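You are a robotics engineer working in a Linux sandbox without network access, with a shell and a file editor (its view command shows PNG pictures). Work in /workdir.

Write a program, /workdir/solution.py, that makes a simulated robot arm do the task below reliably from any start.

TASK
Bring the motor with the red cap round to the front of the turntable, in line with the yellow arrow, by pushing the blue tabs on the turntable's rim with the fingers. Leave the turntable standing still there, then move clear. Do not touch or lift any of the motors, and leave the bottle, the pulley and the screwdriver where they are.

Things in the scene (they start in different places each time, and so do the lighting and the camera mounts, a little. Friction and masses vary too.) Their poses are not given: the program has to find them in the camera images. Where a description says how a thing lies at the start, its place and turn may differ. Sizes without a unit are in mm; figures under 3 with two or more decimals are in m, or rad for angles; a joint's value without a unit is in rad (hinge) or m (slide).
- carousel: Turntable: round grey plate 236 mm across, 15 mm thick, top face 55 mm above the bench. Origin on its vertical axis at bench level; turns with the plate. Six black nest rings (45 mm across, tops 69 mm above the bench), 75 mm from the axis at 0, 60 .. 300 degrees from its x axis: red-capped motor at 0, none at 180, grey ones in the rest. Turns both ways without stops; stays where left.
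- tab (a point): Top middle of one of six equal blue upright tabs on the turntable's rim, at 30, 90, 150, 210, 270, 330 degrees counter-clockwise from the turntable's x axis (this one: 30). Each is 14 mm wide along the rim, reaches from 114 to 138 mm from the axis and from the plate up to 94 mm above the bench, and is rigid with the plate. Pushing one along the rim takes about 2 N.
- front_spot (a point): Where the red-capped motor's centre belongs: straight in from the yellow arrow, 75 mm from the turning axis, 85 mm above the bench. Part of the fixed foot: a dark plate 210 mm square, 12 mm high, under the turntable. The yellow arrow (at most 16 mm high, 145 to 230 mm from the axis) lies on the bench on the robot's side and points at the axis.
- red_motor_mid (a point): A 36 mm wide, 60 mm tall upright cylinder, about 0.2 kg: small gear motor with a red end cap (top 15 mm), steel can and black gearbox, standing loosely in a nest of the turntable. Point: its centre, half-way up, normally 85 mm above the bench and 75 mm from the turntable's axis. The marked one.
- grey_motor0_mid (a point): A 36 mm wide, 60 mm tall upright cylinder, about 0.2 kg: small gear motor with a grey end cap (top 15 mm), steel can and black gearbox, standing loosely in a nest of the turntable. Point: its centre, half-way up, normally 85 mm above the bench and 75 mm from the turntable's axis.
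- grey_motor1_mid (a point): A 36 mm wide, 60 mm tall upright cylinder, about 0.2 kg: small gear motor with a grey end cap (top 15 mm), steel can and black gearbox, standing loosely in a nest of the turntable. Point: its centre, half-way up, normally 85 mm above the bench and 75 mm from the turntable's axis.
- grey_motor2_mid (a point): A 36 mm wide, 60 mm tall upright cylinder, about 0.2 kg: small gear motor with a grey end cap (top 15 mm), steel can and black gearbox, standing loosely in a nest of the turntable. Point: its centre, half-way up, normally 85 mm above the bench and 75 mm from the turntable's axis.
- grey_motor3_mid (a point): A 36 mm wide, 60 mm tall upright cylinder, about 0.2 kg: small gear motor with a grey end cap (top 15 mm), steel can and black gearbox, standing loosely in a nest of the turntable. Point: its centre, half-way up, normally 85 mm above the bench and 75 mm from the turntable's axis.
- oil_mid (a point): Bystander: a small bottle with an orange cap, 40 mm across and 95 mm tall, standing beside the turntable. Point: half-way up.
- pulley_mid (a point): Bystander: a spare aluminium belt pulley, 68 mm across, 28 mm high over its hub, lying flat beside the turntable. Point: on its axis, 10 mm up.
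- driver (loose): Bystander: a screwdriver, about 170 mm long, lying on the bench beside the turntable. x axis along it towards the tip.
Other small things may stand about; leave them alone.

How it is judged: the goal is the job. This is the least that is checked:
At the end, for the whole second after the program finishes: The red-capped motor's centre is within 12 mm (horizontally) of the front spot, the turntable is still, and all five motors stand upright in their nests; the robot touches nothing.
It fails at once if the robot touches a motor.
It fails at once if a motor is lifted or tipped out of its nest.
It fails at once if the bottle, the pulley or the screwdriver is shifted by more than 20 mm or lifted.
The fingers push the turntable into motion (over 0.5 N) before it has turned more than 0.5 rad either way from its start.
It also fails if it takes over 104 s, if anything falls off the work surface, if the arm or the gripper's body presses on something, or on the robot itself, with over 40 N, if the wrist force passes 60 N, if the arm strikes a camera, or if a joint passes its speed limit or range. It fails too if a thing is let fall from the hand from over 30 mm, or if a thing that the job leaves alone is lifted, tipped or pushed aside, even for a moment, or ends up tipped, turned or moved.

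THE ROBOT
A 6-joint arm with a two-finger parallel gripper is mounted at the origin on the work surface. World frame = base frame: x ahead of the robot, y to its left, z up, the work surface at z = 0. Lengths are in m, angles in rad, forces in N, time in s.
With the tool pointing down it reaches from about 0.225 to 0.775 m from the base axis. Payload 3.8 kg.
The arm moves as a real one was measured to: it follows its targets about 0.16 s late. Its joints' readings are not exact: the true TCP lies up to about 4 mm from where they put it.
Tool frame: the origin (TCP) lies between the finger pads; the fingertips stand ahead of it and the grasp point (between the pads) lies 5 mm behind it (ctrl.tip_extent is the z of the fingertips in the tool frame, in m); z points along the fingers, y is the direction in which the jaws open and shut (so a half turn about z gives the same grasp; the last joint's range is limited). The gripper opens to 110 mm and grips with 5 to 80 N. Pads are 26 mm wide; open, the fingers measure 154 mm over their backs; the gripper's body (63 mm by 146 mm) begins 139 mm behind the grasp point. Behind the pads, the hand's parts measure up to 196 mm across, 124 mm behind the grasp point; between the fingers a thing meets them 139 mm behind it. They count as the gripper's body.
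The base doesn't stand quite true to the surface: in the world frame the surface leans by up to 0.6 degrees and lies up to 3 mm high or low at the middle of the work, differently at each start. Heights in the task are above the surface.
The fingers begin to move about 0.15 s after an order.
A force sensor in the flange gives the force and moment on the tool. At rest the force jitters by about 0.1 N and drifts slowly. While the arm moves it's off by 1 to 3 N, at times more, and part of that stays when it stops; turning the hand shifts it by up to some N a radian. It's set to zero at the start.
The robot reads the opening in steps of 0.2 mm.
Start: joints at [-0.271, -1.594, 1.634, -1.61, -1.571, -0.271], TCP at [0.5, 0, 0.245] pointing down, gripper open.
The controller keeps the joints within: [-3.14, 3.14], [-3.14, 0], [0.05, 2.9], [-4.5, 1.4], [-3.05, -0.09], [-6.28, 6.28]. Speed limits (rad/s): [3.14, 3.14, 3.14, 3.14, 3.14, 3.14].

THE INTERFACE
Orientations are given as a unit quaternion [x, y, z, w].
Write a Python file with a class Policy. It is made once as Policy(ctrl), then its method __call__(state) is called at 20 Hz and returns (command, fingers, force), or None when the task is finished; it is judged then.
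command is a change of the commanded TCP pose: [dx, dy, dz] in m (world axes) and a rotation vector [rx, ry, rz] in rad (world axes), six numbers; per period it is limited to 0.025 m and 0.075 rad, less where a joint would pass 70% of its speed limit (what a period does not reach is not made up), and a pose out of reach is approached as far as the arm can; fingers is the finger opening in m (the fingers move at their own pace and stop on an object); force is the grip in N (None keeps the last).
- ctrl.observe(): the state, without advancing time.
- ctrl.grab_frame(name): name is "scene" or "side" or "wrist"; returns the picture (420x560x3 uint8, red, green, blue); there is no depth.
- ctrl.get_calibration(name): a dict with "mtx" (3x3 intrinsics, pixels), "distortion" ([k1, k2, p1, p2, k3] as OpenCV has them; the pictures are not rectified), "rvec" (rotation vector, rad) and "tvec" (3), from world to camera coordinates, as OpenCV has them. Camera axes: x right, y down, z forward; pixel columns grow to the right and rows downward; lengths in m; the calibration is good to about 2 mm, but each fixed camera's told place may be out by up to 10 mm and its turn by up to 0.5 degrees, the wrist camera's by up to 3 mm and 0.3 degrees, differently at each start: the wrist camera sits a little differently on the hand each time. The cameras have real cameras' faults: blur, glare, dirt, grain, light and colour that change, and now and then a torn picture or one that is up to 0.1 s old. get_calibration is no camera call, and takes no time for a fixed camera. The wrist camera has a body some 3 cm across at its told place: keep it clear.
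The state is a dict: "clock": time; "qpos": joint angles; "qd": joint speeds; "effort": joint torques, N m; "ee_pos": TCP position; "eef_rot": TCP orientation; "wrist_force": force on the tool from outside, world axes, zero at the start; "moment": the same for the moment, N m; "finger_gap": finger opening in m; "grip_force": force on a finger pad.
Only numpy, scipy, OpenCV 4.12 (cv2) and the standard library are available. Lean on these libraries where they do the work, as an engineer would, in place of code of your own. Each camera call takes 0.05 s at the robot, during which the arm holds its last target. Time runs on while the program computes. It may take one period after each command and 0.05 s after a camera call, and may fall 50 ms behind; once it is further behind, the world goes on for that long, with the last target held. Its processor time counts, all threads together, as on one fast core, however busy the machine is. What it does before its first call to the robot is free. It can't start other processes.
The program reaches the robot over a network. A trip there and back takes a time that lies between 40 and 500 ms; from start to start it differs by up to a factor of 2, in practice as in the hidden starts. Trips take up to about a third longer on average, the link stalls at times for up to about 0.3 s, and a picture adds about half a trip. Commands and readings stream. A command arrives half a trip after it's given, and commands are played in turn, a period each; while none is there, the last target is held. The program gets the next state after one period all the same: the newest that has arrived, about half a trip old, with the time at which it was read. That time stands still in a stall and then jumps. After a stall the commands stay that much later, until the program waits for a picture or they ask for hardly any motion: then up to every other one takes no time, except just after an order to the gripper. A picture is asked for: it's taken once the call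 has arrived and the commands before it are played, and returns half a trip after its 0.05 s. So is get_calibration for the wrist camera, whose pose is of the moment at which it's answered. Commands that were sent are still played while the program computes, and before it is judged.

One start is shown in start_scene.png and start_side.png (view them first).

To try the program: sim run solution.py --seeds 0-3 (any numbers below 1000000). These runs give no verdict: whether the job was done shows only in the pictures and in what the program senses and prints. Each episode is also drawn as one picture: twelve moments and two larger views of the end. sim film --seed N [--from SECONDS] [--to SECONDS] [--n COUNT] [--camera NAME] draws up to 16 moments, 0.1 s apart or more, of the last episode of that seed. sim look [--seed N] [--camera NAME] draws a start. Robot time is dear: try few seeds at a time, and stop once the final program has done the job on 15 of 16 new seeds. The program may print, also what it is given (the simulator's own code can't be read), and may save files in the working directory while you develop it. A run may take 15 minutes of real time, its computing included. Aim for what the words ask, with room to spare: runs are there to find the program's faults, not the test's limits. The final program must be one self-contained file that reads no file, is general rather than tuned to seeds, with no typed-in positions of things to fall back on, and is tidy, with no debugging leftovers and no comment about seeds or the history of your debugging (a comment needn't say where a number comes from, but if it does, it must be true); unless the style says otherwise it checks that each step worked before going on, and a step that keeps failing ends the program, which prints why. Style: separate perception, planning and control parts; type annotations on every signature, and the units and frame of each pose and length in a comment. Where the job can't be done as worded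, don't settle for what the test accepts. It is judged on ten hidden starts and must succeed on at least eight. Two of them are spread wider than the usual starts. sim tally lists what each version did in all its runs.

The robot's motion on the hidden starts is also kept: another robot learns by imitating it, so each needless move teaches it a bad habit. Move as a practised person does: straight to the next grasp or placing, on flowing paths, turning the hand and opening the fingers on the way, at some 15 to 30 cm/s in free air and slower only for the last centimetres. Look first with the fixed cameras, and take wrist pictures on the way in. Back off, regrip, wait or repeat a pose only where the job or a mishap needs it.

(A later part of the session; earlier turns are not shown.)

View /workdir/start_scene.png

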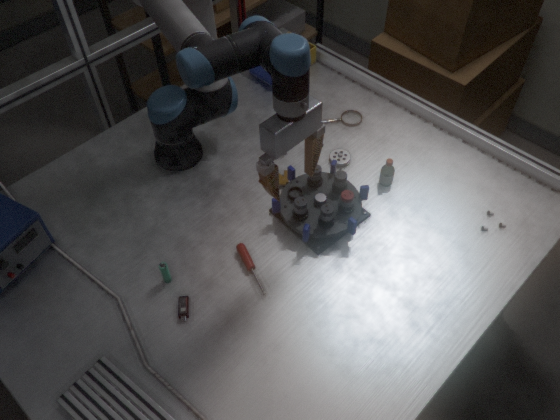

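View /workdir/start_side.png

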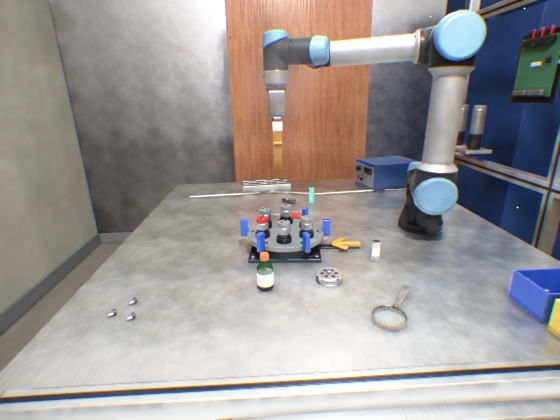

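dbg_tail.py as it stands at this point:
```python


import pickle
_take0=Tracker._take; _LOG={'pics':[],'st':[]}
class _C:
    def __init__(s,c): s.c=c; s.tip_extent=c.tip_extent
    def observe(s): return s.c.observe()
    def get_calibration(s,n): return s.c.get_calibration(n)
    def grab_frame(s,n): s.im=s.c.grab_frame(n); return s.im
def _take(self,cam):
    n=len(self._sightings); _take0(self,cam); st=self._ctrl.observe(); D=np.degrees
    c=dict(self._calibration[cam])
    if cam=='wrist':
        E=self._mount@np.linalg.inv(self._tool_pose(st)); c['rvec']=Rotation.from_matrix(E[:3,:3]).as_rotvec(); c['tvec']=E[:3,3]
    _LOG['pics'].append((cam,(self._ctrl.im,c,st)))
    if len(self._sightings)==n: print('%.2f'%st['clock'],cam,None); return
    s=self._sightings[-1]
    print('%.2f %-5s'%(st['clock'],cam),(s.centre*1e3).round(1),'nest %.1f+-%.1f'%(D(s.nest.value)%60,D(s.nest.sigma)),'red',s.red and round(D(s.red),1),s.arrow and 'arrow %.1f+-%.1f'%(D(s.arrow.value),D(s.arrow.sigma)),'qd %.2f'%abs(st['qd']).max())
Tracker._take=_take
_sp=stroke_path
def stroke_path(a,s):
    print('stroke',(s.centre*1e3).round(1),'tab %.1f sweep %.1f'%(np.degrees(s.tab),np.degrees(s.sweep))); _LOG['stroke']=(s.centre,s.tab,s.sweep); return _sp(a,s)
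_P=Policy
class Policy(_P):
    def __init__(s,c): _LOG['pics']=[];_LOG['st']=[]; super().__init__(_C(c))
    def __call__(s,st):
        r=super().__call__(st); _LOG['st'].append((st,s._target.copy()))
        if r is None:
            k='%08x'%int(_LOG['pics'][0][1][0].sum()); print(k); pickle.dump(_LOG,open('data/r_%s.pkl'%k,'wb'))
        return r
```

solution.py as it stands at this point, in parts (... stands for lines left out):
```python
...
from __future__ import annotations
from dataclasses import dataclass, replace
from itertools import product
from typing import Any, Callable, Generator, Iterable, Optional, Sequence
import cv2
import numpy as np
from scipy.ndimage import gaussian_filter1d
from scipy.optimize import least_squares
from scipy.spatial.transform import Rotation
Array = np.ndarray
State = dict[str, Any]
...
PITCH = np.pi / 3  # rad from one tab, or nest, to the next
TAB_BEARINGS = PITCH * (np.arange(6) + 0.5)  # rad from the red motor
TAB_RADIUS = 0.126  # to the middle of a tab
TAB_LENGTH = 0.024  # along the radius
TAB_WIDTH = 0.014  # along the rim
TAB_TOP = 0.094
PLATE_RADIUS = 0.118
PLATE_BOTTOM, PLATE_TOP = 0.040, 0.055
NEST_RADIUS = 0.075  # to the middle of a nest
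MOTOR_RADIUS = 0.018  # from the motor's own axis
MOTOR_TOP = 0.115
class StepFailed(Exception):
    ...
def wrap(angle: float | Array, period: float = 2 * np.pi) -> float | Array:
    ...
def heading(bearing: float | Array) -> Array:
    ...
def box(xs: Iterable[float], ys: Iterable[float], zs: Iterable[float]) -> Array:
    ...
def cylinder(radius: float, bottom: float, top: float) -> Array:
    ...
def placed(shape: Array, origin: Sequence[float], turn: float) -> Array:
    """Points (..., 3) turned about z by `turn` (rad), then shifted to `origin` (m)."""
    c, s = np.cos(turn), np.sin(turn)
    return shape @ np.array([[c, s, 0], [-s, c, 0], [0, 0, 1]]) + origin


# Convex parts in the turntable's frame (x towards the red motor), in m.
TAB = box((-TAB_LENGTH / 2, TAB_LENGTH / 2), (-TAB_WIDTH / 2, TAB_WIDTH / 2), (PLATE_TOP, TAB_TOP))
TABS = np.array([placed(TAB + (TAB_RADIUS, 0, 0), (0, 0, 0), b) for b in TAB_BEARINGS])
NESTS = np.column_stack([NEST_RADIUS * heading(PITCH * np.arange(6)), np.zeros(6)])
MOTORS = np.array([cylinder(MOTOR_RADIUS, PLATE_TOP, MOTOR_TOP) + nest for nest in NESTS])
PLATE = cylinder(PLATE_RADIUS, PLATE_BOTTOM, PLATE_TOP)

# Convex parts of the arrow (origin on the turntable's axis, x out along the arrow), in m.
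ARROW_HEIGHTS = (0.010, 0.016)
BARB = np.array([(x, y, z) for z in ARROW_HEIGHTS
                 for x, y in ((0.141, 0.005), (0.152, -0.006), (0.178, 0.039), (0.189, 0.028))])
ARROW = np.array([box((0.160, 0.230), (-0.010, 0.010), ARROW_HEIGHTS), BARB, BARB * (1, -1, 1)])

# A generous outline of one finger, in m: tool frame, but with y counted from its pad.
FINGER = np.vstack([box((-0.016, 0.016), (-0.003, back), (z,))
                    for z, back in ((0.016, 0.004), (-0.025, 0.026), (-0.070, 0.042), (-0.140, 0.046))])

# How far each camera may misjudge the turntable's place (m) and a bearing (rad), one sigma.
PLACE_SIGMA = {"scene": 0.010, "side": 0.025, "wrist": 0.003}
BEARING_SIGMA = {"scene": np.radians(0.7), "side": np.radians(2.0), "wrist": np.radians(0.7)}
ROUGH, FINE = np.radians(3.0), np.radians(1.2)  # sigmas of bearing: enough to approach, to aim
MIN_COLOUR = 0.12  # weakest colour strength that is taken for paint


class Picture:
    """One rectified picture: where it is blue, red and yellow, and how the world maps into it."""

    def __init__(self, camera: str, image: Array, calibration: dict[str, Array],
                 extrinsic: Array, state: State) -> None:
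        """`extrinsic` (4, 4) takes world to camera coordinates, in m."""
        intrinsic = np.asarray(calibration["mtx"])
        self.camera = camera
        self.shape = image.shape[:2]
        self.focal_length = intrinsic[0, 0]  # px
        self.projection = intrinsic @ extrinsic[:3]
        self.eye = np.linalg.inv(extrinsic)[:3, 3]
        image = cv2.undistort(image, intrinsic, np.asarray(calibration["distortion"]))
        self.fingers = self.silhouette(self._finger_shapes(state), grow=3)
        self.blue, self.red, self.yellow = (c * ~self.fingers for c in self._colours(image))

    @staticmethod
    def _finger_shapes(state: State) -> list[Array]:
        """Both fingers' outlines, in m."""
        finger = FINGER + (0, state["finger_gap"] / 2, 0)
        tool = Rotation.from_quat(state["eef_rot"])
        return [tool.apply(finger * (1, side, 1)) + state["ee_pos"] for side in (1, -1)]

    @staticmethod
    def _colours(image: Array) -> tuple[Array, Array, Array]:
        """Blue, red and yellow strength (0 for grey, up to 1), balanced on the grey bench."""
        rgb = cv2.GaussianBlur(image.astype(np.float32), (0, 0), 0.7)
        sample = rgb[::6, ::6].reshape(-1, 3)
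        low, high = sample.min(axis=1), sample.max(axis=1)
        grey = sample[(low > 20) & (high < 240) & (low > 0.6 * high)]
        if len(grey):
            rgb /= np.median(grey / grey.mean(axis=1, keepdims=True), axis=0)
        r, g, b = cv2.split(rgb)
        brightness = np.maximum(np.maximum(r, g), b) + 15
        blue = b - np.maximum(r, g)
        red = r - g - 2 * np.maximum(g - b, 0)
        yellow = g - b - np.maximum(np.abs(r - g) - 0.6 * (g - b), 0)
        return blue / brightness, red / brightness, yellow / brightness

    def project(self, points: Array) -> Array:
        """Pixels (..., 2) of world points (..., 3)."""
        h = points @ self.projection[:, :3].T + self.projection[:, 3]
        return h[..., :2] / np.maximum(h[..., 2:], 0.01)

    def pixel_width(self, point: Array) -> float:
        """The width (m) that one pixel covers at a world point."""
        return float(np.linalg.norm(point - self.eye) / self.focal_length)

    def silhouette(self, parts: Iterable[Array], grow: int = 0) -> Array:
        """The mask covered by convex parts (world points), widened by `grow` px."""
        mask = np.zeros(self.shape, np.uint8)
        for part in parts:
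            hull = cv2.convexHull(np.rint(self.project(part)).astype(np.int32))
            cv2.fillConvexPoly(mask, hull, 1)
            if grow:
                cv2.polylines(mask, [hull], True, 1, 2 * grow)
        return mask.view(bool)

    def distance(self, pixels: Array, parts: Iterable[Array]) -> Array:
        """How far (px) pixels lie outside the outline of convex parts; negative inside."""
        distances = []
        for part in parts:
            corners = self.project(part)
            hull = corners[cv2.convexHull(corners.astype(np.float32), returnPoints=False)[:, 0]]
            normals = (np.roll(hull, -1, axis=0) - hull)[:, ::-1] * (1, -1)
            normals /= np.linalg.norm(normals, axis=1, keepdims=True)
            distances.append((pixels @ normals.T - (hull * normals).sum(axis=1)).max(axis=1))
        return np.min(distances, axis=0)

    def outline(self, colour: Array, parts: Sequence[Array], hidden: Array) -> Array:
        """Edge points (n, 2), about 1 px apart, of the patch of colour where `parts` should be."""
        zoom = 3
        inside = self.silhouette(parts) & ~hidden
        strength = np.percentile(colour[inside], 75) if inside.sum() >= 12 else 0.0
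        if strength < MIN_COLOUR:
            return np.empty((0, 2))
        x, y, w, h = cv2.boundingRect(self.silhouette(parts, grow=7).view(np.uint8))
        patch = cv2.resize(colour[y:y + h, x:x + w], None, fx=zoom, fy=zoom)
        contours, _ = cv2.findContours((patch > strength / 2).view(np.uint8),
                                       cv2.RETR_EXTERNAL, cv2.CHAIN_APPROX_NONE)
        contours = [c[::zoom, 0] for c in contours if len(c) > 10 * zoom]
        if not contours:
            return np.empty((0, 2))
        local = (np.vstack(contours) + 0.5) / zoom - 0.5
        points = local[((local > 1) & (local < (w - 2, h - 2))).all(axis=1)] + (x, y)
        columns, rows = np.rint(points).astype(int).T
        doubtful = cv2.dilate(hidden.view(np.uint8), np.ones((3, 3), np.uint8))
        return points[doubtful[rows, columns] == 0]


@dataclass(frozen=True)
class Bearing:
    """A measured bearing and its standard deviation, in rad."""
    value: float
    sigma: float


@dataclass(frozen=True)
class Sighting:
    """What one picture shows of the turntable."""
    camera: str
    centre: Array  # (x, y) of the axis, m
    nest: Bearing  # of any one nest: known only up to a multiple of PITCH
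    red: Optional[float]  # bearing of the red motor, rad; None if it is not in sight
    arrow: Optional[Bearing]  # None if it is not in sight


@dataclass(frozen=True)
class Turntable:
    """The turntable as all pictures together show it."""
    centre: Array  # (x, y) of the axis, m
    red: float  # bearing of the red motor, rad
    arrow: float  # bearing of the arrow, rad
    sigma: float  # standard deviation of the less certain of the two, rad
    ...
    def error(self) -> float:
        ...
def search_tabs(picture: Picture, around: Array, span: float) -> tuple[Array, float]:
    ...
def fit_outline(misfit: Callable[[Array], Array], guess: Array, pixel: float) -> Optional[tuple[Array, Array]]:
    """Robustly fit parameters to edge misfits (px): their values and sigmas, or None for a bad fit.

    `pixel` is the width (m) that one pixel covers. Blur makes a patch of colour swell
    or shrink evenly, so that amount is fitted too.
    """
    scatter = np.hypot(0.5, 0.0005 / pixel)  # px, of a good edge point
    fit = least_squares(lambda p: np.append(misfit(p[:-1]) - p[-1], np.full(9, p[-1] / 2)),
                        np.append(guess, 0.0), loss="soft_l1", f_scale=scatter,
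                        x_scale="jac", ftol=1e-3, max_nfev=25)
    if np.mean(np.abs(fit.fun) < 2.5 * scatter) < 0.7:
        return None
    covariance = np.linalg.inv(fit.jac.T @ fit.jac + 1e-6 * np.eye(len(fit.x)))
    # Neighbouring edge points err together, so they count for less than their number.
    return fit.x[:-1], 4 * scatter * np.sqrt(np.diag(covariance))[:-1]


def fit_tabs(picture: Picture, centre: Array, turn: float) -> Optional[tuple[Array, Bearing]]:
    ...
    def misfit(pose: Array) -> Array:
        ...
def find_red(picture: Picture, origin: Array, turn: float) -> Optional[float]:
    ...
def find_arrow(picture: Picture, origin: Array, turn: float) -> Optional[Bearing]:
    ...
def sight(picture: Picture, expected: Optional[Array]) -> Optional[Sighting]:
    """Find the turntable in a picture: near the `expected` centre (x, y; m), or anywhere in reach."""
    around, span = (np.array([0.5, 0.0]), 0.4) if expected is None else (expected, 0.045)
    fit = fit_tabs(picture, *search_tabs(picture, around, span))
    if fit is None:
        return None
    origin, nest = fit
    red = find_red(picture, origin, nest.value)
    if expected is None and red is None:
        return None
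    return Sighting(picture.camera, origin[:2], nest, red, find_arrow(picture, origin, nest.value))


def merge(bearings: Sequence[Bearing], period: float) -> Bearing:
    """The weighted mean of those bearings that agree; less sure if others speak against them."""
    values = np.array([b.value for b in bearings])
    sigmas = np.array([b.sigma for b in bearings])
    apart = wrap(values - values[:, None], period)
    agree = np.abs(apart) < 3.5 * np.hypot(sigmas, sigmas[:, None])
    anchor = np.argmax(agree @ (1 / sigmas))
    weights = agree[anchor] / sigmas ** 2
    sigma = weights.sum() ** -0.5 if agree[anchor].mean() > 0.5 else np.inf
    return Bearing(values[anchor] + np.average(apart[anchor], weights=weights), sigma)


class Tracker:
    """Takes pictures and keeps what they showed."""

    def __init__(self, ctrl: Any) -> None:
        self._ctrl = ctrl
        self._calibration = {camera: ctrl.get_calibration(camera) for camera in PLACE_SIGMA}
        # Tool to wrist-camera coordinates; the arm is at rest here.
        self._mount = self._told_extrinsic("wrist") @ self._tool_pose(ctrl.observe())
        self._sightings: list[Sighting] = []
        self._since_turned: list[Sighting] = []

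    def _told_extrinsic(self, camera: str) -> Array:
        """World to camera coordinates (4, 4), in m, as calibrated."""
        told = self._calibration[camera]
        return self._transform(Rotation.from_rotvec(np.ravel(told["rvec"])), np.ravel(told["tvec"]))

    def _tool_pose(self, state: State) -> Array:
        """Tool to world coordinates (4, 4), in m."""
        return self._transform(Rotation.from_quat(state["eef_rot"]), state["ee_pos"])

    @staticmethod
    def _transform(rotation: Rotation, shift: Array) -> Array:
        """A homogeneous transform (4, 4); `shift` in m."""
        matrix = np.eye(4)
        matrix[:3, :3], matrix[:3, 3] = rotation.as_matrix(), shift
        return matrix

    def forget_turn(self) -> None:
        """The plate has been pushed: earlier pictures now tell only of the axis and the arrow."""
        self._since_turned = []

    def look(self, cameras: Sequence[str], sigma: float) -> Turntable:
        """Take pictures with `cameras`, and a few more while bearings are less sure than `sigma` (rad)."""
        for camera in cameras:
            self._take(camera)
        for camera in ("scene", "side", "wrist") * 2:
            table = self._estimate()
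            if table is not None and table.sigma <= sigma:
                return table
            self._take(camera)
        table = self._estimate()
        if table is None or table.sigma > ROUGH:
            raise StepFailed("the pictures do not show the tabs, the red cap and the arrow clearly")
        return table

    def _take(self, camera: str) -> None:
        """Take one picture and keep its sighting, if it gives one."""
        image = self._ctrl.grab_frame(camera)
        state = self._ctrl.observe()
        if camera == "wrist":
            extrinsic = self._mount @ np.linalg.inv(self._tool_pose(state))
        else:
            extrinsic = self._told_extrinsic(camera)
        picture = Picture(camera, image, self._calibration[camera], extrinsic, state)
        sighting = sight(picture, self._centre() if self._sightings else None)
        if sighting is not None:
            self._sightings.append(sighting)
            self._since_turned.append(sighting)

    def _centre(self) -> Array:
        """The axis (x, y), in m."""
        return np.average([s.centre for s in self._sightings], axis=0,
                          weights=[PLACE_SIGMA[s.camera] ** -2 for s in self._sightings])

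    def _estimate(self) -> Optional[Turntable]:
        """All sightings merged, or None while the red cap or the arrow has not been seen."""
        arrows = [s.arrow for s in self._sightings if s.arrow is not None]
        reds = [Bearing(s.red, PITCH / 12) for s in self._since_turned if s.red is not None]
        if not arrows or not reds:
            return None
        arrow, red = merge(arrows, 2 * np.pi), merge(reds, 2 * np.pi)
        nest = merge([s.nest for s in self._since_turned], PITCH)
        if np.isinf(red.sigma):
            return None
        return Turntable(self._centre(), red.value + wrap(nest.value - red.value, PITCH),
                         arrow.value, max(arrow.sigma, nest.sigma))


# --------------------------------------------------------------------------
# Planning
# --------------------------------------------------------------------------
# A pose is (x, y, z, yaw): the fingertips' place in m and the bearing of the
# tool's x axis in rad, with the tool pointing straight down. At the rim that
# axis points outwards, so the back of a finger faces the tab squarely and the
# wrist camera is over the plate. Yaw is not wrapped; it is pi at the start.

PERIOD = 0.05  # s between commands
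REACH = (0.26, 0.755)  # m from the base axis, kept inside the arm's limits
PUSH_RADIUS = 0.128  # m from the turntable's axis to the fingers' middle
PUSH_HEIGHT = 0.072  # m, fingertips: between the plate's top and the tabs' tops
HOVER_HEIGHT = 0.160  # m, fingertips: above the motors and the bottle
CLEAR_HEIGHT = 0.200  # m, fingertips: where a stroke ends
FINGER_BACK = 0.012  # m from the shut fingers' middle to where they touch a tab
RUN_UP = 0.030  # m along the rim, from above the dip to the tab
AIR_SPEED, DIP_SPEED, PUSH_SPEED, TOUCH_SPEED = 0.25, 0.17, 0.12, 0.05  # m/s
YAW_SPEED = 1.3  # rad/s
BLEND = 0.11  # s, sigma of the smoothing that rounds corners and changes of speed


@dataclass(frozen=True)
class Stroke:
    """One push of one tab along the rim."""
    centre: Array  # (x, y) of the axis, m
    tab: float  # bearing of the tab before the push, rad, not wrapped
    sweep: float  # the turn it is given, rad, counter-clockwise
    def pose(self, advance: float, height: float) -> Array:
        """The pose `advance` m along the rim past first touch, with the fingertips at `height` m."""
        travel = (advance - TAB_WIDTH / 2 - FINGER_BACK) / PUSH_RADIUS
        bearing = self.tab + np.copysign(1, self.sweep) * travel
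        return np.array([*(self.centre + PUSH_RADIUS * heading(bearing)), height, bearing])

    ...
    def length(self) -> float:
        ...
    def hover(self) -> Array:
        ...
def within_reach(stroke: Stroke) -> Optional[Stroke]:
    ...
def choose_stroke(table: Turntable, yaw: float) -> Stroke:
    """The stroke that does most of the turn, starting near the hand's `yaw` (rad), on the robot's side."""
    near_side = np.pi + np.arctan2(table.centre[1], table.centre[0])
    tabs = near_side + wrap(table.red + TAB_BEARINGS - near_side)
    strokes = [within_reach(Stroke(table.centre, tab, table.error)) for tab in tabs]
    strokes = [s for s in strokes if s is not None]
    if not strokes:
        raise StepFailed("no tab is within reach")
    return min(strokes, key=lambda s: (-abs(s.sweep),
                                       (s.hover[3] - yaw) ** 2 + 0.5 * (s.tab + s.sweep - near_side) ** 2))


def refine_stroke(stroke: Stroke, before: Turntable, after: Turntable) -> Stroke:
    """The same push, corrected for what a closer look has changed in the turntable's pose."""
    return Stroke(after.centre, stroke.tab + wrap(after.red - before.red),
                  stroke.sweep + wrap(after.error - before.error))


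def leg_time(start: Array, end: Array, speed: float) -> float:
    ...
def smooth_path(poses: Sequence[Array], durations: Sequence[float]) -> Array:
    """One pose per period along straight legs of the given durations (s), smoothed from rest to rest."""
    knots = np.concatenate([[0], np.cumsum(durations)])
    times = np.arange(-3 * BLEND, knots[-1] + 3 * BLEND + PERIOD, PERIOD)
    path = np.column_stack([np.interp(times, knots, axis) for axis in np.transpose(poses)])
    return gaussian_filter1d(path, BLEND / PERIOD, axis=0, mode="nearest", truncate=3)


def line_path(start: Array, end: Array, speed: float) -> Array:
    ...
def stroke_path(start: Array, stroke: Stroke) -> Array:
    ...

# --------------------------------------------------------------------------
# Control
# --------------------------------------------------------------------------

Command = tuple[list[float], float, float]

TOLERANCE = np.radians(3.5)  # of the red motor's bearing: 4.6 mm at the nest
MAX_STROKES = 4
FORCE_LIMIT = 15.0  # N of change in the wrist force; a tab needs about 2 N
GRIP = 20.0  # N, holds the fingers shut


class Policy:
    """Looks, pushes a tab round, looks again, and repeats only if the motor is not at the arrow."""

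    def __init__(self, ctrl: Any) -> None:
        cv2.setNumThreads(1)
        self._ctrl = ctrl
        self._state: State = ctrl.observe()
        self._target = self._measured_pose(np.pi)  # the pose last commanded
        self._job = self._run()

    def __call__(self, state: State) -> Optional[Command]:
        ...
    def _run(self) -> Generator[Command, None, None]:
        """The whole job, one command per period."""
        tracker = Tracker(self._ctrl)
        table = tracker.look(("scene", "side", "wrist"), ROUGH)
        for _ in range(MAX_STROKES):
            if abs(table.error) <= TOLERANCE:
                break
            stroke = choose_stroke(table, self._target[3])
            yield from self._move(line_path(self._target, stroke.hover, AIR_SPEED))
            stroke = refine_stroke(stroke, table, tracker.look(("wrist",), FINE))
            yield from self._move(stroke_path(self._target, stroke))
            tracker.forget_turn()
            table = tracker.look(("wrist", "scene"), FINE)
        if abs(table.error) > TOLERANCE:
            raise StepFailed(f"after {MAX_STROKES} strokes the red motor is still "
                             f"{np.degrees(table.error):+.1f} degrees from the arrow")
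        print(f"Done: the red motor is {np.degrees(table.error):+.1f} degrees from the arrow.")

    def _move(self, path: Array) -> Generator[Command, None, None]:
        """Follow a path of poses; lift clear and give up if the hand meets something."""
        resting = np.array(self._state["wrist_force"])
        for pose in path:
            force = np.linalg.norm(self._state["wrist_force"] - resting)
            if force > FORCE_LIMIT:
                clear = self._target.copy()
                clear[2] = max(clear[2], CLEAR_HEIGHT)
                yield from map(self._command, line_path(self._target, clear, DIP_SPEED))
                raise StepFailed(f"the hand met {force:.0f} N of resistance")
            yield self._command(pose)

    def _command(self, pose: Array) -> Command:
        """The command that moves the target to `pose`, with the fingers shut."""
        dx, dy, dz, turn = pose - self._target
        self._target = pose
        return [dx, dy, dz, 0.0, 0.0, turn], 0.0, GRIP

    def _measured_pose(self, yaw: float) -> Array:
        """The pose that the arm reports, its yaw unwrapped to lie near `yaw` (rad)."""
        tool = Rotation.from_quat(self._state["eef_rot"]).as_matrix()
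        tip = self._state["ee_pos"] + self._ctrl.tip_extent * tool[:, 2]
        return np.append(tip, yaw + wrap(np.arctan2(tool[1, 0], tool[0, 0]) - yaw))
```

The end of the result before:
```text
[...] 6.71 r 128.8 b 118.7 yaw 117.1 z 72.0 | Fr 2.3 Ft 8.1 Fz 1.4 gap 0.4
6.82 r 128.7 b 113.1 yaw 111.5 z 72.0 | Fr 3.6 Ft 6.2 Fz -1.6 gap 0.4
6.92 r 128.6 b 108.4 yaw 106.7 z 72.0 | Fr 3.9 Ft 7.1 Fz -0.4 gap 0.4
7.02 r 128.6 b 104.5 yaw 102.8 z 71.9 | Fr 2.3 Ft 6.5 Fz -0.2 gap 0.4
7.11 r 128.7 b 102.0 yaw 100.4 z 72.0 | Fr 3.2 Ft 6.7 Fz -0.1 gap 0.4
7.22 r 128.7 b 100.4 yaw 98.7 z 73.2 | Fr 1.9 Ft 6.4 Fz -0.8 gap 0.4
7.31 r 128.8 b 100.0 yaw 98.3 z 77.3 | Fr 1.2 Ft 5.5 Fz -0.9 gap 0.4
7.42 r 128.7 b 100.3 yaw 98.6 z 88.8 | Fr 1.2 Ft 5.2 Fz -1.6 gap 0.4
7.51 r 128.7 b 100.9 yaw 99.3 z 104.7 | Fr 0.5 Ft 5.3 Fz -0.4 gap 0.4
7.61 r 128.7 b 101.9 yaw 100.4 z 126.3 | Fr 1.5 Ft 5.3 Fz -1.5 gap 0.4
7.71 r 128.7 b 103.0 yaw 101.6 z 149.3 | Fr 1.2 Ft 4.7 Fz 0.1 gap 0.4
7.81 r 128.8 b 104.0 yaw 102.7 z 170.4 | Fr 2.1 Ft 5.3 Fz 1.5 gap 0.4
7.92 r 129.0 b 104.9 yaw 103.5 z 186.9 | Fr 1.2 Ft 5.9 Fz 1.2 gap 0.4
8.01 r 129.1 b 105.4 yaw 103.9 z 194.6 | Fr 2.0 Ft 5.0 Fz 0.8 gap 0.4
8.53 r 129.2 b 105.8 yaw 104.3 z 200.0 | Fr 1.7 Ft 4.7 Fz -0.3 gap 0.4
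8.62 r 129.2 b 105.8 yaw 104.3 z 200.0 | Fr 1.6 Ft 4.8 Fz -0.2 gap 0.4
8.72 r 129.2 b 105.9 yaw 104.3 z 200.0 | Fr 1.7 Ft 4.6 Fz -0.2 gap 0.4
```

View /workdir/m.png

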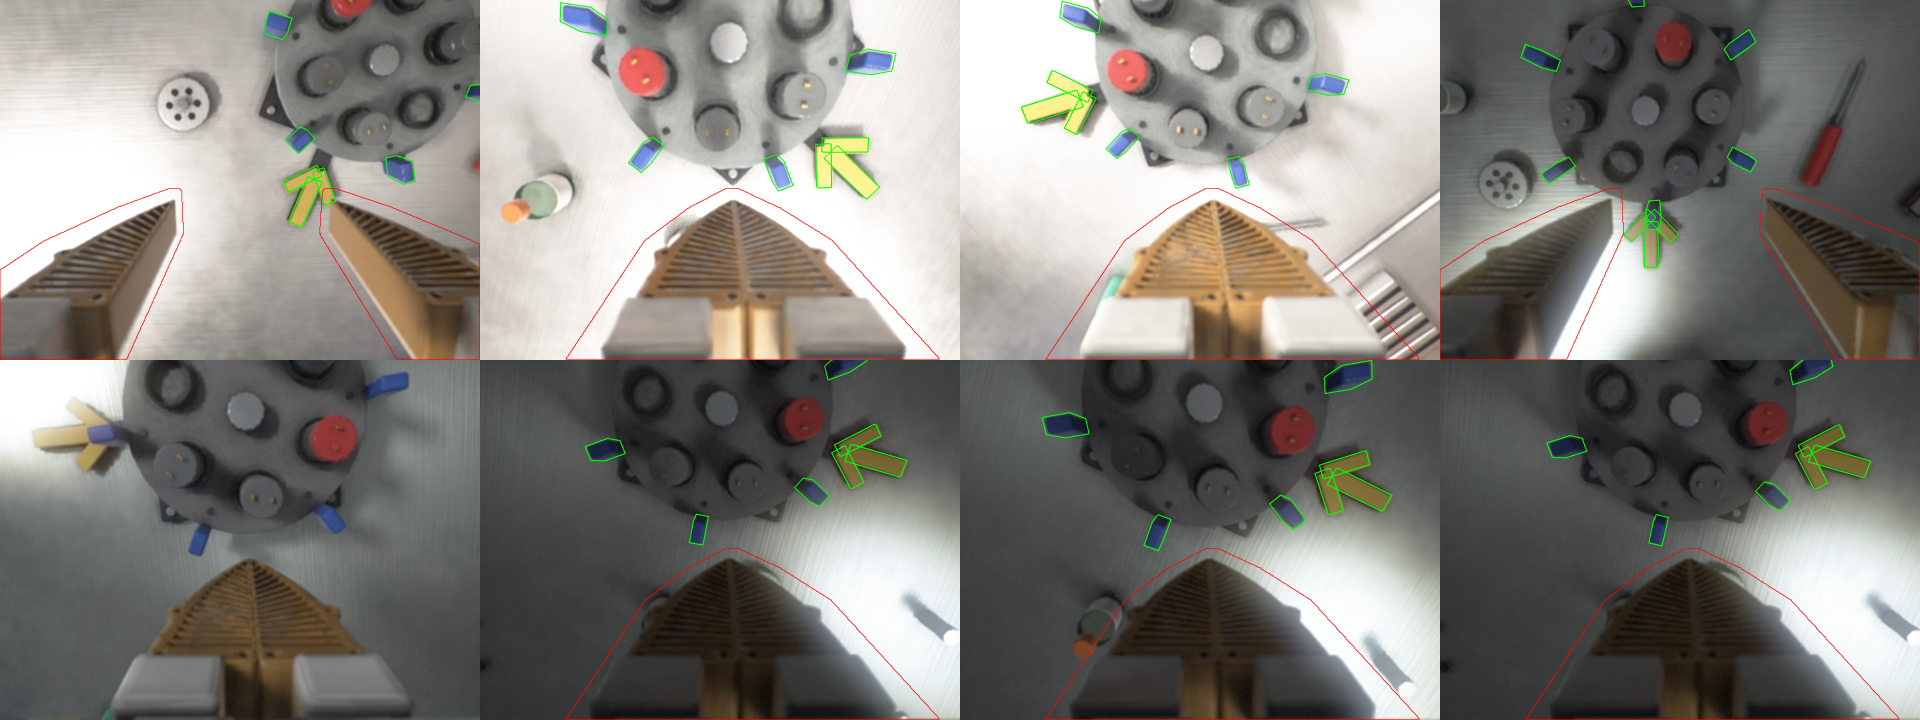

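```bash
cd /workdir; python3 - <<'E'
def sub(s,a,b):
    assert s.count(a)==1,(s.count(a),a); return s.replace(a,b)
s=open('perc.py').read()
s=sub(s,"np.hypot(0.5, 0.0005 / pixel)","np.hypot(0.5, 0.0008 / pixel)")
s=sub(s,"2.5 * scatter) < 0.7","2.5 * scatter) < 0.65")
s=sub(s,'''PLACE_SIGMA = {"scene": 0.010, "side": 0.025, "wrist": 0.003}
''','''PLACE_SIGMA = {"scene": 0.010, "side": 0.025, "wrist": 0.0012}
''')
s=sub(s,'''ROUGH, FINE''','''OFFSET_SIGMA = 0.0025  # m, of the hand from where its joints' readings put it
ROUGH, FINE''')
s=sub(s,'''        self.shape = image''','''        self.hand = hand_pose(state)
        self.shape = image''')
s=sub(s,'''class Picture:''','''def hand_pose(state: State) -> Array:
    """The TCP's reported (x, y) in m, and the yaw of the tool's x axis in rad."""
    x_axis = Rotation.from_quat(state["eef_rot"]).apply((1, 0, 0))
    return np.append(state["ee_pos"][:2], np.arctan2(x_axis[1], x_axis[0]))


class Picture:''')
s=sub(s,'''    camera: str
    centre: Array  # (x, y) of the axis, m
''','''    camera: str
    hand: Array  # the TCP's (x, y) in m and its yaw in rad when the picture was taken
    centre: Array  # (x, y) of the axis, m
''')
s=sub(s,'''    arrow: Optional[Bearing]  # None if it is not in sight
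''','''    arrow: Optional[Bearing]  # None if it is not in sight

    def untwisted(self, twist: float) -> Sighting:
        """This sighting put right for a hand that makes its camera see all `twist` rad too far round."""
        if self.camera != "wrist":
            return self
        return replace(self, centre=self.hand[:2] + turned(-twist) @ (self.centre - self.hand[:2]),
                       nest=replace(self.nest, value=self.nest.value - twist),
                       arrow=self.arrow and replace(self.arrow, value=self.arrow.value - twist))
''')
s=sub(s,'''    red: float  # bearing of the red motor, rad
''','''    offset: Array  # reported less true place of the hand, m, along and across (to the left of) its yaw
    red: float  # bearing of the red motor, rad
''')
s=sub(s,"Sighting(picture.camera, origin[:2], nest, red, find","Sighting(picture.camera, picture.hand, origin[:2], nest, red, find")
s=sub(s,'''class Tracker:''','''def locate_axis(sightings: Sequence[Sighting]) -> tuple[Array, Array]:
    """The axis (x, y) and the hand's offset, in m, as in Turntable.

    The offset turns with the hand, so wrist pictures at different yaws tell the two apart.
    """
    def misfit(unknown: Array) -> Array:
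        """Misfits, in sigmas, of an axis and an offset (m)."""
        centre, offset = unknown[:2], unknown[2:]
        gaps = [(s.centre - centre - (s.camera == "wrist") * turned(s.hand[2]) @ offset) / PLACE_SIGMA[s.camera]
                for s in sightings]
        return np.concatenate([*gaps, offset / OFFSET_SIGMA])

    fit = least_squares(misfit, np.append(sightings[0].centre, (0, 0)), loss="soft_l1", f_scale=2)
    return fit.x[:2], fit.x[2:]


class Tracker:''')
s=sub(s,'''        self._sightings: list[Sighting] = []
        self._since_turned: list[Sighting] = []
''','''        self._rounds: list[list[Sighting]] = [[]]  # a new round begins after each push
''')
s=sub(s,'''    def forget_turn(self)''','''    def new_round(self)''')
s=sub(s,'''        self._since_turned = []
''','''        self._rounds.append([])
''')
a=s.index("        sighting = sight(picture")
s=s[:a]+'''        earlier = [s for sightings in self._rounds for s in sightings]
        sighting = sight(picture, locate_axis(earlier)[0] if earlier else None)
        if sighting is not None:
            self._rounds[-1].append(sighting)

    def _twist(self) -> float:
        """How much further round (rad) the wrist camera sees things than the scene camera does."""
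        gaps = [wrap(a.nest.value - b.nest.value, PITCH) for sightings in self._rounds
                for a, b in product(sightings, repeat=2) if (a.camera, b.camera) == ("wrist", "scene")]
        gaps = [gap for gap in gaps if abs(gap) < ROUGH]
        return float(np.mean(gaps)) if gaps else 0.0

    def _estimate(self) -> Optional[Turntable]:
        """All sightings merged, or None while the red cap or the arrow is in doubt."""
        twist = self._twist()
        every = [s.untwisted(twist) for sightings in self._rounds for s in sightings]
        fresh = [s.untwisted(twist) for s in self._rounds[-1]]
        arrows = [s.arrow for s in every if s.arrow is not None]
        reds = [Bearing(s.red, PITCH / 12) for s in fresh if s.red is not None]
        if not arrows or not reds:
            return None
        arrow, red = merge(arrows, 2 * np.pi), merge(reds, 2 * np.pi)
        nest = merge([s.nest for s in fresh], PITCH)
        if np.isinf(red.sigma):
            return None
        return Turntable(*locate_axis(every), red.value + wrap(nest.value - red.value, PITCH),
                         arrow.value, max(arrow.sigma, nest.sigma))


'''
open('perc.py','w').write(s)

s=open('head.py').read()
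s+='''def turned(angle: float) -> Array:
    """The matrix (2, 2) that turns horizontal vectors counter-clockwise by `angle` (rad)."""
    return np.column_stack([heading(angle), heading(angle + np.pi / 2)])


'''
open('head.py','w').write(s)

s=open('plan.py').read()
s=sub(s,'''    tab: float  #''','''    offset: Array  # of the hand, m, as in Turntable
    tab: float  #''')
s=sub(s,"np.array([*(self.centre + PUSH_RADIUS * heading(bearing)), height, bearing])","np.array([*(self.centre + turned(bearing) @ (self.offset + (PUSH_RADIUS, 0))), height, bearing])")
s=sub(s,"Stroke(table.centre, tab,","Stroke(table.centre, table.offset, tab,")
s=sub(s,"Stroke(after.centre, stroke.tab","Stroke(after.centre, after.offset, stroke.tab")
s=sub(s,"FINGER_BACK = 0.012","FINGER_BACK = 0.011")
s=sub(s,"np.arange(-3 * BLEND, knots[-1] + 3 * BLEND + PERIOD, PERIOD)","np.arange(-1.5 * BLEND, knots[-1] + 3 * BLEND + SETTLE, PERIOD)")
s=sub(s,"changes of speed\n","changes of speed\nSETTLE = 0.15  # s at the end of a path for the arm to catch up before a picture\n")
s=sub(s,"np.radians(3.5)  # of the red motor's bearing: 4.6 mm","np.radians(4.0)  # of the red motor's bearing: 5 mm")
s=sub(s,"N of change in the wrist","N of sudden change in the wrist")
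s=sub(s,'''        self._target = self._measured_pose(np.pi)  # the pose last commanded
''','''        x, y, yaw = hand_pose(self._state)
        tip_height = self._state["ee_pos"][2] - ctrl.tip_extent
        self._target = np.array([x, y, tip_height, yaw % (2 * np.pi)])  # the pose last commanded
''')
a=s.index("            yield from self._move(line_path(self._target, stroke.hover"); b=s.index("        if abs(table.error) > TOLERANCE:")
s=s[:a]+'''            if (yield from self._move(line_path(self._target, stroke.hover, AIR_SPEED))):
                stroke = refine_stroke(stroke, table, tracker.look(("wrist",), FINE))
                self._check_arrival()
                yield from self._move(stroke_path(self._target, stroke))
            tracker.new_round()
            table = tracker.look(("wrist", "scene"), FINE)
'''+s[b:]
a=s.index("    def _move("); b=s.index("    def _command(")
s=s[:a]+'''    def _move(self, path: Array) -> Generator[Command, None, bool]:
        """Follow a path of poses. If the hand meets something, lift clear and return False."""
        resting = np.array(self._state["wrist_force"])
        for pose in path:
            excess = self._state["wrist_force"] - resting
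            resting += PERIOD / DRIFT_TIME * excess
            if np.linalg.norm(excess) > FORCE_LIMIT:
                print(f"The hand met {np.linalg.norm(excess):.0f} N of resistance; lifting clear.")
                clear = self._target.copy()
                clear[2] = max(clear[2], CLEAR_HEIGHT)
                for retreat in line_path(self._target, clear, DIP_SPEED):
                    yield self._command(retreat)
                return False
            yield self._command(pose)
        return True

    def _check_arrival(self) -> None:
        """Make sure that the arm, now at rest, stands where it was sent."""
        x, y, yaw = hand_pose(self._ctrl.observe())
        gap = np.linalg.norm(self._target[:2] - (x, y))
        if gap > 0.010 or abs(wrap(self._target[3] - yaw)) > 0.15:
            raise StepFailed("the arm did not reach its place above the tab")

'''+s[b:s.index("\n    def _measured_pose")]
s=sub(s,"GRIP = ","DRIFT_TIME = 1.0  # s; slower changes of the force come from turning the hand\nGRIP = ")
open('plan.py','w').write(s)
s=open('dbg_tail.py').read()
s=s.replace("self._sightings","self._rounds[-1]").replace("(s.centre*1e3).round(1),'tab","(s.centre*1e3).round(1),(s.offset*1e3).round(1),'tab")
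open('dbg_tail.py','w').write(s)
E
cat head.py perc.py > t0.py; cat head.py perc.py plan.py > solution.py; cat solution.py dbg_tail.py > dbg.py; sim run dbg.py --seeds 1-6 | grep -v -e drawn -e printed
```

```text
seed 1: ran (9.67 s)
  peaks (forces smoothed over 0.04 s; joint_speed as a share of its limit): {'wrist_N': 3.98, 'joint_speed': 0.44}
    0.25 scene [574.6  43.7] nest 32.4+-0.9 red 332.4 arrow 178.0+-0.9 qd 0.00
    0.44 side  [572.7  37.9] nest 32.5+-2.2 red 332.5 arrow 177.4+-2.2 qd 0.00
    0.62 wrist [568.4  49.4] nest 33.5+-0.7 red 333.5 arrow 179.1+-0.7 qd 0.00
    2.67 wrist [566.2  45.1] nest 33.7+-0.7 red 333.7 arrow 179.4+-0.7 qd 0.01
    stroke [570.6  46.1] [ 1.1 -1.6] tab 242.4 sweep -154.4
    8.12 wrist [574.9  46.1] nest 59.2+-0.7 red 179.2 arrow 178.9+-0.7 qd 0.01
    8.32 scene [574.5  44.6] nest 58.2+-0.8 red 178.2 arrow 178.2+-0.9 qd 0.00
    Done: the red motor is -0.1 degrees from the arrow.
    0404b705
seed 2: ran (7.56 s, 0.05 s of it while the program computed)
  peaks (forces smoothed over 0.04 s; joint_speed as a share of its limit): {'wrist_N': 3.49, 'joint_speed': 0.39}
    0.31 scene [ 489.7 -148. ] nest 59.4+-0.8 red 179.4 arrow 123.7+-0.8 qd 0.00
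    0.52 side  [ 503.1 -171.4] nest 59.2+-2.1 red None None qd 0.00
    0.72 wrist [ 492.1 -159.3] nest 0.2+-0.7 red None arrow 124.6+-0.7 qd 0.00
    2.43 wrist [ 491.6 -155.3] nest 0.0+-0.7 red 180.0 arrow 124.7+-0.7 qd 0.00
    stroke [ 491.5 -157.9] [0.7 0.1] tab 149.4 sweep -55.5
    6.00 wrist [ 493.  -155.4] nest 6.1+-0.7 red 126.1 arrow 124.6+-0.7 qd 0.01
    6.20 scene [ 490.7 -149.1] nest 5.1+-0.8 red 125.1 arrow 123.8+-0.8 qd 0.00
    Done: the red motor is -1.4 degrees from the arrow.
    0394b6d6
seed 3: ran (8.56 s, 0.05 s of it while the program computed)
  peaks (forces smoothed over 0.04 s; joint_speed as a share of its limit): {'wrist_N': 6.98, 'joint_speed': 0.39}
    0.33 scene [ 549.1 -147.5] nest 29.5+-0.8 red 269.5 arrow 185.6+-0.8 qd 0.00
    0.59 side  [ 549.1 -144.9] nest 29.2+-2.3 red 269.2 arrow 186.9+-2.5 qd 0.00
    0.85 wrist [ 550.  -146.2] nest 30.3+-0.7 red 270.3 None qd 0.00
    2.73 wrist [ 547.2 -143.4] nest 30.4+-0.7 red 270.4 arrow 185.4+-0.7 qd 0.00
    stroke [ 547. -146.] [-1.   0.2] tab 179.5 sweep -84.4
    6.92 wrist [ 550.4 -146.3] nest 7.0+-0.7 red 187.0 arrow 185.2+-0.7 qd 0.01
    7.19 scene [ 549.2 -147.3] nest 6.2+-0.8 red 186.2 arrow 185.3+-0.8 qd 0.00
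    Done: the red motor is -1.2 degrees from the arrow.
    04dcd82f
seed 4: ran (8.54 s, 0.05 s of it while the program computed)
  peaks (forces smoothed over 0.04 s; joint_speed as a share of its limit): {'wrist_N': 3.62, 'joint_speed': 0.41}
    0.34 scene [611.   81.7] nest 2.2+-0.8 red 242.2 arrow 153.3+-0.8 qd 0.00
    0.61 side None
    0.88 wrist [621.3  82.6] nest 3.2+-0.7 red 243.2 arrow 154.6+-0.7 qd 0.00
    2.57 wrist [620.6  82.2] nest 3.3+-0.7 red 243.3 arrow 154.7+-0.7 qd 0.01
    stroke [622.1  80.5] [-0.6  0. ] tab 212.2 sweep -88.7
    6.86 wrist [624.5  79.6] nest 34.3+-0.7 red 154.3 arrow 154.0+-0.7 qd 0.02
    7.12 scene [611.9  79.7] nest 33.1+-0.8 red 153.1 arrow 153.0+-0.9 qd 0.00
    Done: the red motor is +0.1 degrees from the arrow.
    0444aadd
seed 5: ran (8.16 s, 0.07 s of it while the program computed)
  peaks (forces smoothed over 0.04 s; joint_speed as a share of its limit): {'wrist_N': 3.46, 'joint_speed': 0.49}
    0.62 scene [535.1 -43.9] nest 48.4+-0.9 red 228.4 arrow 175.7+-0.8 qd 0.00
    0.90 side  [541. -51.] nest 47.3+-2.2 red 227.3 arrow 172.8+-2.2 qd 0.00
    1.22 wrist [540.1 -38.2] nest 49.0+-0.7 red 229.0 arrow 176.0+-0.7 qd 0.00
    2.85 wrist [539.1 -34.4] nest 49.1+-0.7 red 229.1 arrow 176.6+-0.7 qd 0.01
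    stroke [537.6 -37.1] [-2.3  0.9] tab 198.3 sweep -52.8
    6.48 wrist [540.7 -37.3] nest 56.9+-0.7 red 176.9 arrow 176.2+-0.7 qd 0.01
    6.78 scene [535.  -43.8] nest 56.3+-0.8 red 176.3 arrow 175.9+-0.8 qd 0.00
    Done: the red motor is -0.7 degrees from the arrow.
    03e7e075
seed 6: ran (9.12 s)
  peaks (forces smoothed over 0.04 s; joint_speed as a share of its limit): {'wrist_N': 3.69, 'joint_speed': 0.48}
    0.28 scene [522.9  36.8] nest 9.7+-0.9 red 309.7 arrow 177.0+-0.9 qd 0.00
    0.48 side  [519.7  31. ] nest 9.4+-2.1 red 309.4 arrow 179.1+-2.2 qd 0.00
    0.68 wrist [519.4  32. ] nest 10.5+-0.7 red 310.5 arrow 177.9+-0.7 qd 0.00
    2.53 wrist [518.9  33.5] nest 10.5+-0.7 red 310.5 arrow 178.3+-0.7 qd 0.02
    stroke [519.7  32.6] [-0.2  0.7] tab 219.7 sweep -132.4
    7.56 wrist [522.7  30.9] nest 59.4+-0.7 red 179.4 arrow 177.7+-0.7 qd 0.01
    7.77 scene [524.3  34.8] nest 58.9+-0.8 red 178.9 arrow 176.8+-0.8 qd 0.00
    Done: the red motor is -1.6 degrees from the arrow.
    0466c106
6 run
```

```bash
cd /workdir; python3 -c "
import pickle,numpy as np
L=pickle.load(open('data/r_04dcd82f.pkl','rb')); c=L['stroke'][0]
for st,t in L['st'][30:125]:
    d=st['ee_pos'][:2]-c; b=np.arctan2(d[1],d[0]); F=st['wrist_force']
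    print('%.2f r %.1f b %.1f z %.1f | Fr %.1f Ft %.1f Fz %.1f'%(st['clock'],np.hypot(*d)*1e3,np.degrees(b)%360,st['ee_pos'][2]*1e3-14,F[0]*np.cos(b)+F[1]*np.sin(b),-F[0]*np.sin(b)+F[1]*np.cos(b),F[2]))
" | paste - -; sim film --seed 3 --from 3.3 --to 6.6 --n 12 --camera wrist
```

```text
2.34 r 123.6 b 199.6 z 161.9 | Fr 0.5 Ft -0.1 Fz -0.8	2.39 r 125.2 b 200.4 z 161.1 | Fr 1.1 Ft -0.1 Fz 0.3
2.77 r 127.4 b 201.5 z 160.0 | Fr 0.2 Ft -0.5 Fz -0.3	2.83 r 127.4 b 201.5 z 160.0 | Fr 0.3 Ft -0.6 Fz -0.4
2.88 r 127.4 b 201.5 z 160.0 | Fr 0.3 Ft -0.3 Fz -0.3	2.92 r 127.4 b 201.5 z 160.0 | Fr 0.3 Ft -0.3 Fz -0.3
2.98 r 127.4 b 201.5 z 159.9 | Fr 0.3 Ft -0.3 Fz -0.3	3.02 r 127.4 b 201.5 z 159.6 | Fr 0.4 Ft -0.2 Fz -0.1
3.06 r 127.3 b 201.5 z 159.3 | Fr 0.4 Ft -0.3 Fz -0.1	3.12 r 127.3 b 201.4 z 158.0 | Fr 0.6 Ft -0.5 Fz 0.2
3.17 r 127.3 b 201.2 z 156.4 | Fr 0.4 Ft -0.1 Fz 0.5	3.23 r 127.2 b 200.9 z 152.3 | Fr 0.6 Ft 0.6 Fz 0.7
3.28 r 127.1 b 200.5 z 147.9 | Fr -0.2 Ft 0.3 Fz 0.6	3.33 r 127.0 b 199.9 z 142.4 | Fr 0.3 Ft 0.9 Fz 0.1
3.38 r 126.9 b 199.4 z 137.3 | Fr 0.7 Ft 0.1 Fz 0.2	3.43 r 126.8 b 198.7 z 129.4 | Fr 1.3 Ft -0.5 Fz 0.9
3.48 r 126.7 b 198.0 z 122.0 | Fr 0.1 Ft -0.4 Fz 0.6	3.53 r 126.7 b 197.2 z 114.4 | Fr 0.5 Ft -0.7 Fz 0.0
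3.58 r 126.7 b 196.4 z 106.7 | Fr 1.1 Ft -0.4 Fz -0.1	3.63 r 126.7 b 195.6 z 99.3 | Fr -0.0 Ft 0.6 Fz -0.8
3.67 r 126.7 b 194.9 z 93.6 | Fr 0.6 Ft -0.0 Fz -0.5	3.73 r 126.7 b 193.9 z 87.6 | Fr -0.2 Ft -0.4 Fz -0.2
3.78 r 126.8 b 192.8 z 81.9 | Fr -0.1 Ft 0.5 Fz -0.2	3.83 r 126.8 b 192.0 z 78.8 | Fr -0.2 Ft 0.1 Fz -0.9
3.88 r 126.8 b 190.9 z 76.2 | Fr 0.5 Ft 0.1 Fz -0.9	3.92 r 126.8 b 189.8 z 74.5 | Fr -0.4 Ft -0.1 Fz 0.1
3.98 r 126.8 b 188.6 z 73.4 | Fr 0.3 Ft 0.9 Fz 0.2	4.03 r 126.7 b 187.2 z 72.8 | Fr 1.0 Ft 6.3 Fz 0.9
4.07 r 126.6 b 186.2 z 72.6 | Fr 0.7 Ft 2.3 Fz 1.2	4.11 r 126.5 b 184.8 z 72.5 | Fr 1.5 Ft 3.6 Fz 2.9
4.18 r 126.3 b 182.0 z 72.3 | Fr 1.4 Ft 2.6 Fz 1.4	4.23 r 126.2 b 179.8 z 72.3 | Fr 1.3 Ft 2.6 Fz 2.1
4.28 r 126.1 b 177.4 z 72.2 | Fr 1.8 Ft 2.7 Fz 2.7	4.33 r 125.9 b 174.9 z 72.2 | Fr 2.5 Ft 4.2 Fz 2.0
4.38 r 125.9 b 172.3 z 72.2 | Fr 2.7 Ft 3.0 Fz 3.0	4.42 r 125.8 b 170.1 z 72.2 | Fr 2.0 Ft 2.0 Fz 3.1
4.47 r 125.8 b 167.6 z 72.2 | Fr 2.6 Ft 2.1 Fz 4.0	4.53 r 125.8 b 165.0 z 72.2 | Fr 2.5 Ft 2.4 Fz 3.6
4.58 r 125.8 b 162.4 z 72.2 | Fr 2.6 Ft 2.3 Fz 4.0	4.62 r 125.7 b 159.7 z 72.2 | Fr 3.2 Ft 2.5 Fz 4.0
4.68 r 125.7 b 156.6 z 72.2 | Fr 1.7 Ft 2.8 Fz 4.1	4.72 r 125.7 b 154.3 z 72.1 | Fr 2.2 Ft 2.1 Fz 3.6
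4.77 r 125.7 b 152.1 z 72.2 | Fr 3.0 Ft 3.0 Fz 3.6	4.83 r 125.7 b 148.5 z 72.2 | Fr 2.7 Ft 1.9 Fz 3.1
4.88 r 125.7 b 146.2 z 72.2 | Fr 2.4 Ft 1.6 Fz 3.7	4.93 r 125.6 b 143.1 z 72.2 | Fr 1.7 Ft 2.5 Fz 3.7
4.97 r 125.6 b 140.8 z 72.3 | Fr 2.4 Ft 2.9 Fz 4.6	5.03 r 125.6 b 138.1 z 72.3 | Fr 0.5 Ft 2.3 Fz 4.3
5.08 r 125.6 b 134.9 z 72.3 | Fr 0.2 Ft 3.1 Fz 5.2	5.13 r 125.6 b 132.2 z 72.3 | Fr 0.5 Ft 2.3 Fz 5.1
5.17 r 125.6 b 130.4 z 72.3 | Fr 0.7 Ft 2.7 Fz 5.1	5.22 r 125.6 b 127.2 z 72.4 | Fr -0.6 Ft 3.9 Fz 5.7
5.28 r 125.5 b 124.0 z 72.4 | Fr 0.3 Ft 2.8 Fz 5.0	5.33 r 125.5 b 121.3 z 72.5 | Fr 0.4 Ft 2.2 Fz 5.9
5.38 r 125.6 b 118.7 z 72.4 | Fr -0.5 Ft 1.9 Fz 6.7	5.43 r 125.6 b 116.1 z 72.5 | Fr -0.1 Ft 2.1 Fz 7.1
5.46 r 125.6 b 114.8 z 72.5 | Fr -0.3 Ft 2.3 Fz 6.5	5.53 r 125.8 b 111.8 z 72.5 | Fr -1.5 Ft 2.2 Fz 5.7
5.58 r 125.9 b 109.4 z 72.5 | Fr -2.8 Ft 1.8 Fz 4.8	5.63 r 126.2 b 107.8 z 72.3 | Fr -1.8 Ft 0.7 Fz 0.1
5.68 r 126.5 b 106.5 z 72.2 | Fr -2.4 Ft 3.4 Fz 1.0	5.72 r 126.6 b 105.7 z 72.3 | Fr -2.2 Ft 1.6 Fz 1.0
5.78 r 126.8 b 104.8 z 72.9 | Fr -2.1 Ft 1.8 Fz -1.1	5.83 r 126.9 b 104.3 z 74.1 | Fr -1.8 Ft 0.9 Fz -1.3
5.88 r 127.0 b 104.1 z 76.4 | Fr -0.6 Ft 0.5 Fz -1.8	5.92 r 127.0 b 104.1 z 79.4 | Fr -0.7 Ft 0.7 Fz -2.0
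5.97 r 127.0 b 104.2 z 83.6 | Fr -1.0 Ft -0.3 Fz -1.6	6.03 r 126.9 b 104.5 z 91.5 | Fr -1.5 Ft 0.7 Fz -2.1
6.08 r 126.8 b 104.9 z 101.8 | Fr -1.9 Ft 0.2 Fz -2.4	6.12 r 126.8 b 105.3 z 110.1 | Fr -2.7 Ft 0.3 Fz -1.7
6.18 r 126.6 b 105.8 z 122.9 | Fr -2.7 Ft -0.2 Fz -0.8	6.23 r 126.5 b 106.4 z 134.3 | Fr -1.3 Ft 1.5 Fz -0.5
6.28 r 126.5 b 106.8 z 144.0 | Fr -0.8 Ft 0.2 Fz -1.0	6.33 r 126.5 b 107.5 z 157.1 | Fr -1.0 Ft 0.7 Fz -1.3
6.38 r 126.5 b 108.0 z 167.5 | Fr -1.2 Ft -0.2 Fz -0.3	6.43 r 126.5 b 108.5 z 176.6 | Fr -1.8 Ft 0.1 Fz -0.2
6.48 r 126.6 b 108.9 z 184.1 | Fr -1.6 Ft 0.5 Fz 0.9	6.53 r 126.7 b 109.3 z 189.7 | Fr -1.1 Ft 1.0 Fz 0.6
6.58 r 126.7 b 109.5 z 193.7 | Fr -1.1 Ft 0.4 Fz 0.6	6.63 r 126.8 b 109.7 z 196.3 | Fr -0.9 Ft -0.5 Fz 0.2
picture: /workdir/pics/part_0_3.png
```

View /workdir/pics/part_0_3.png

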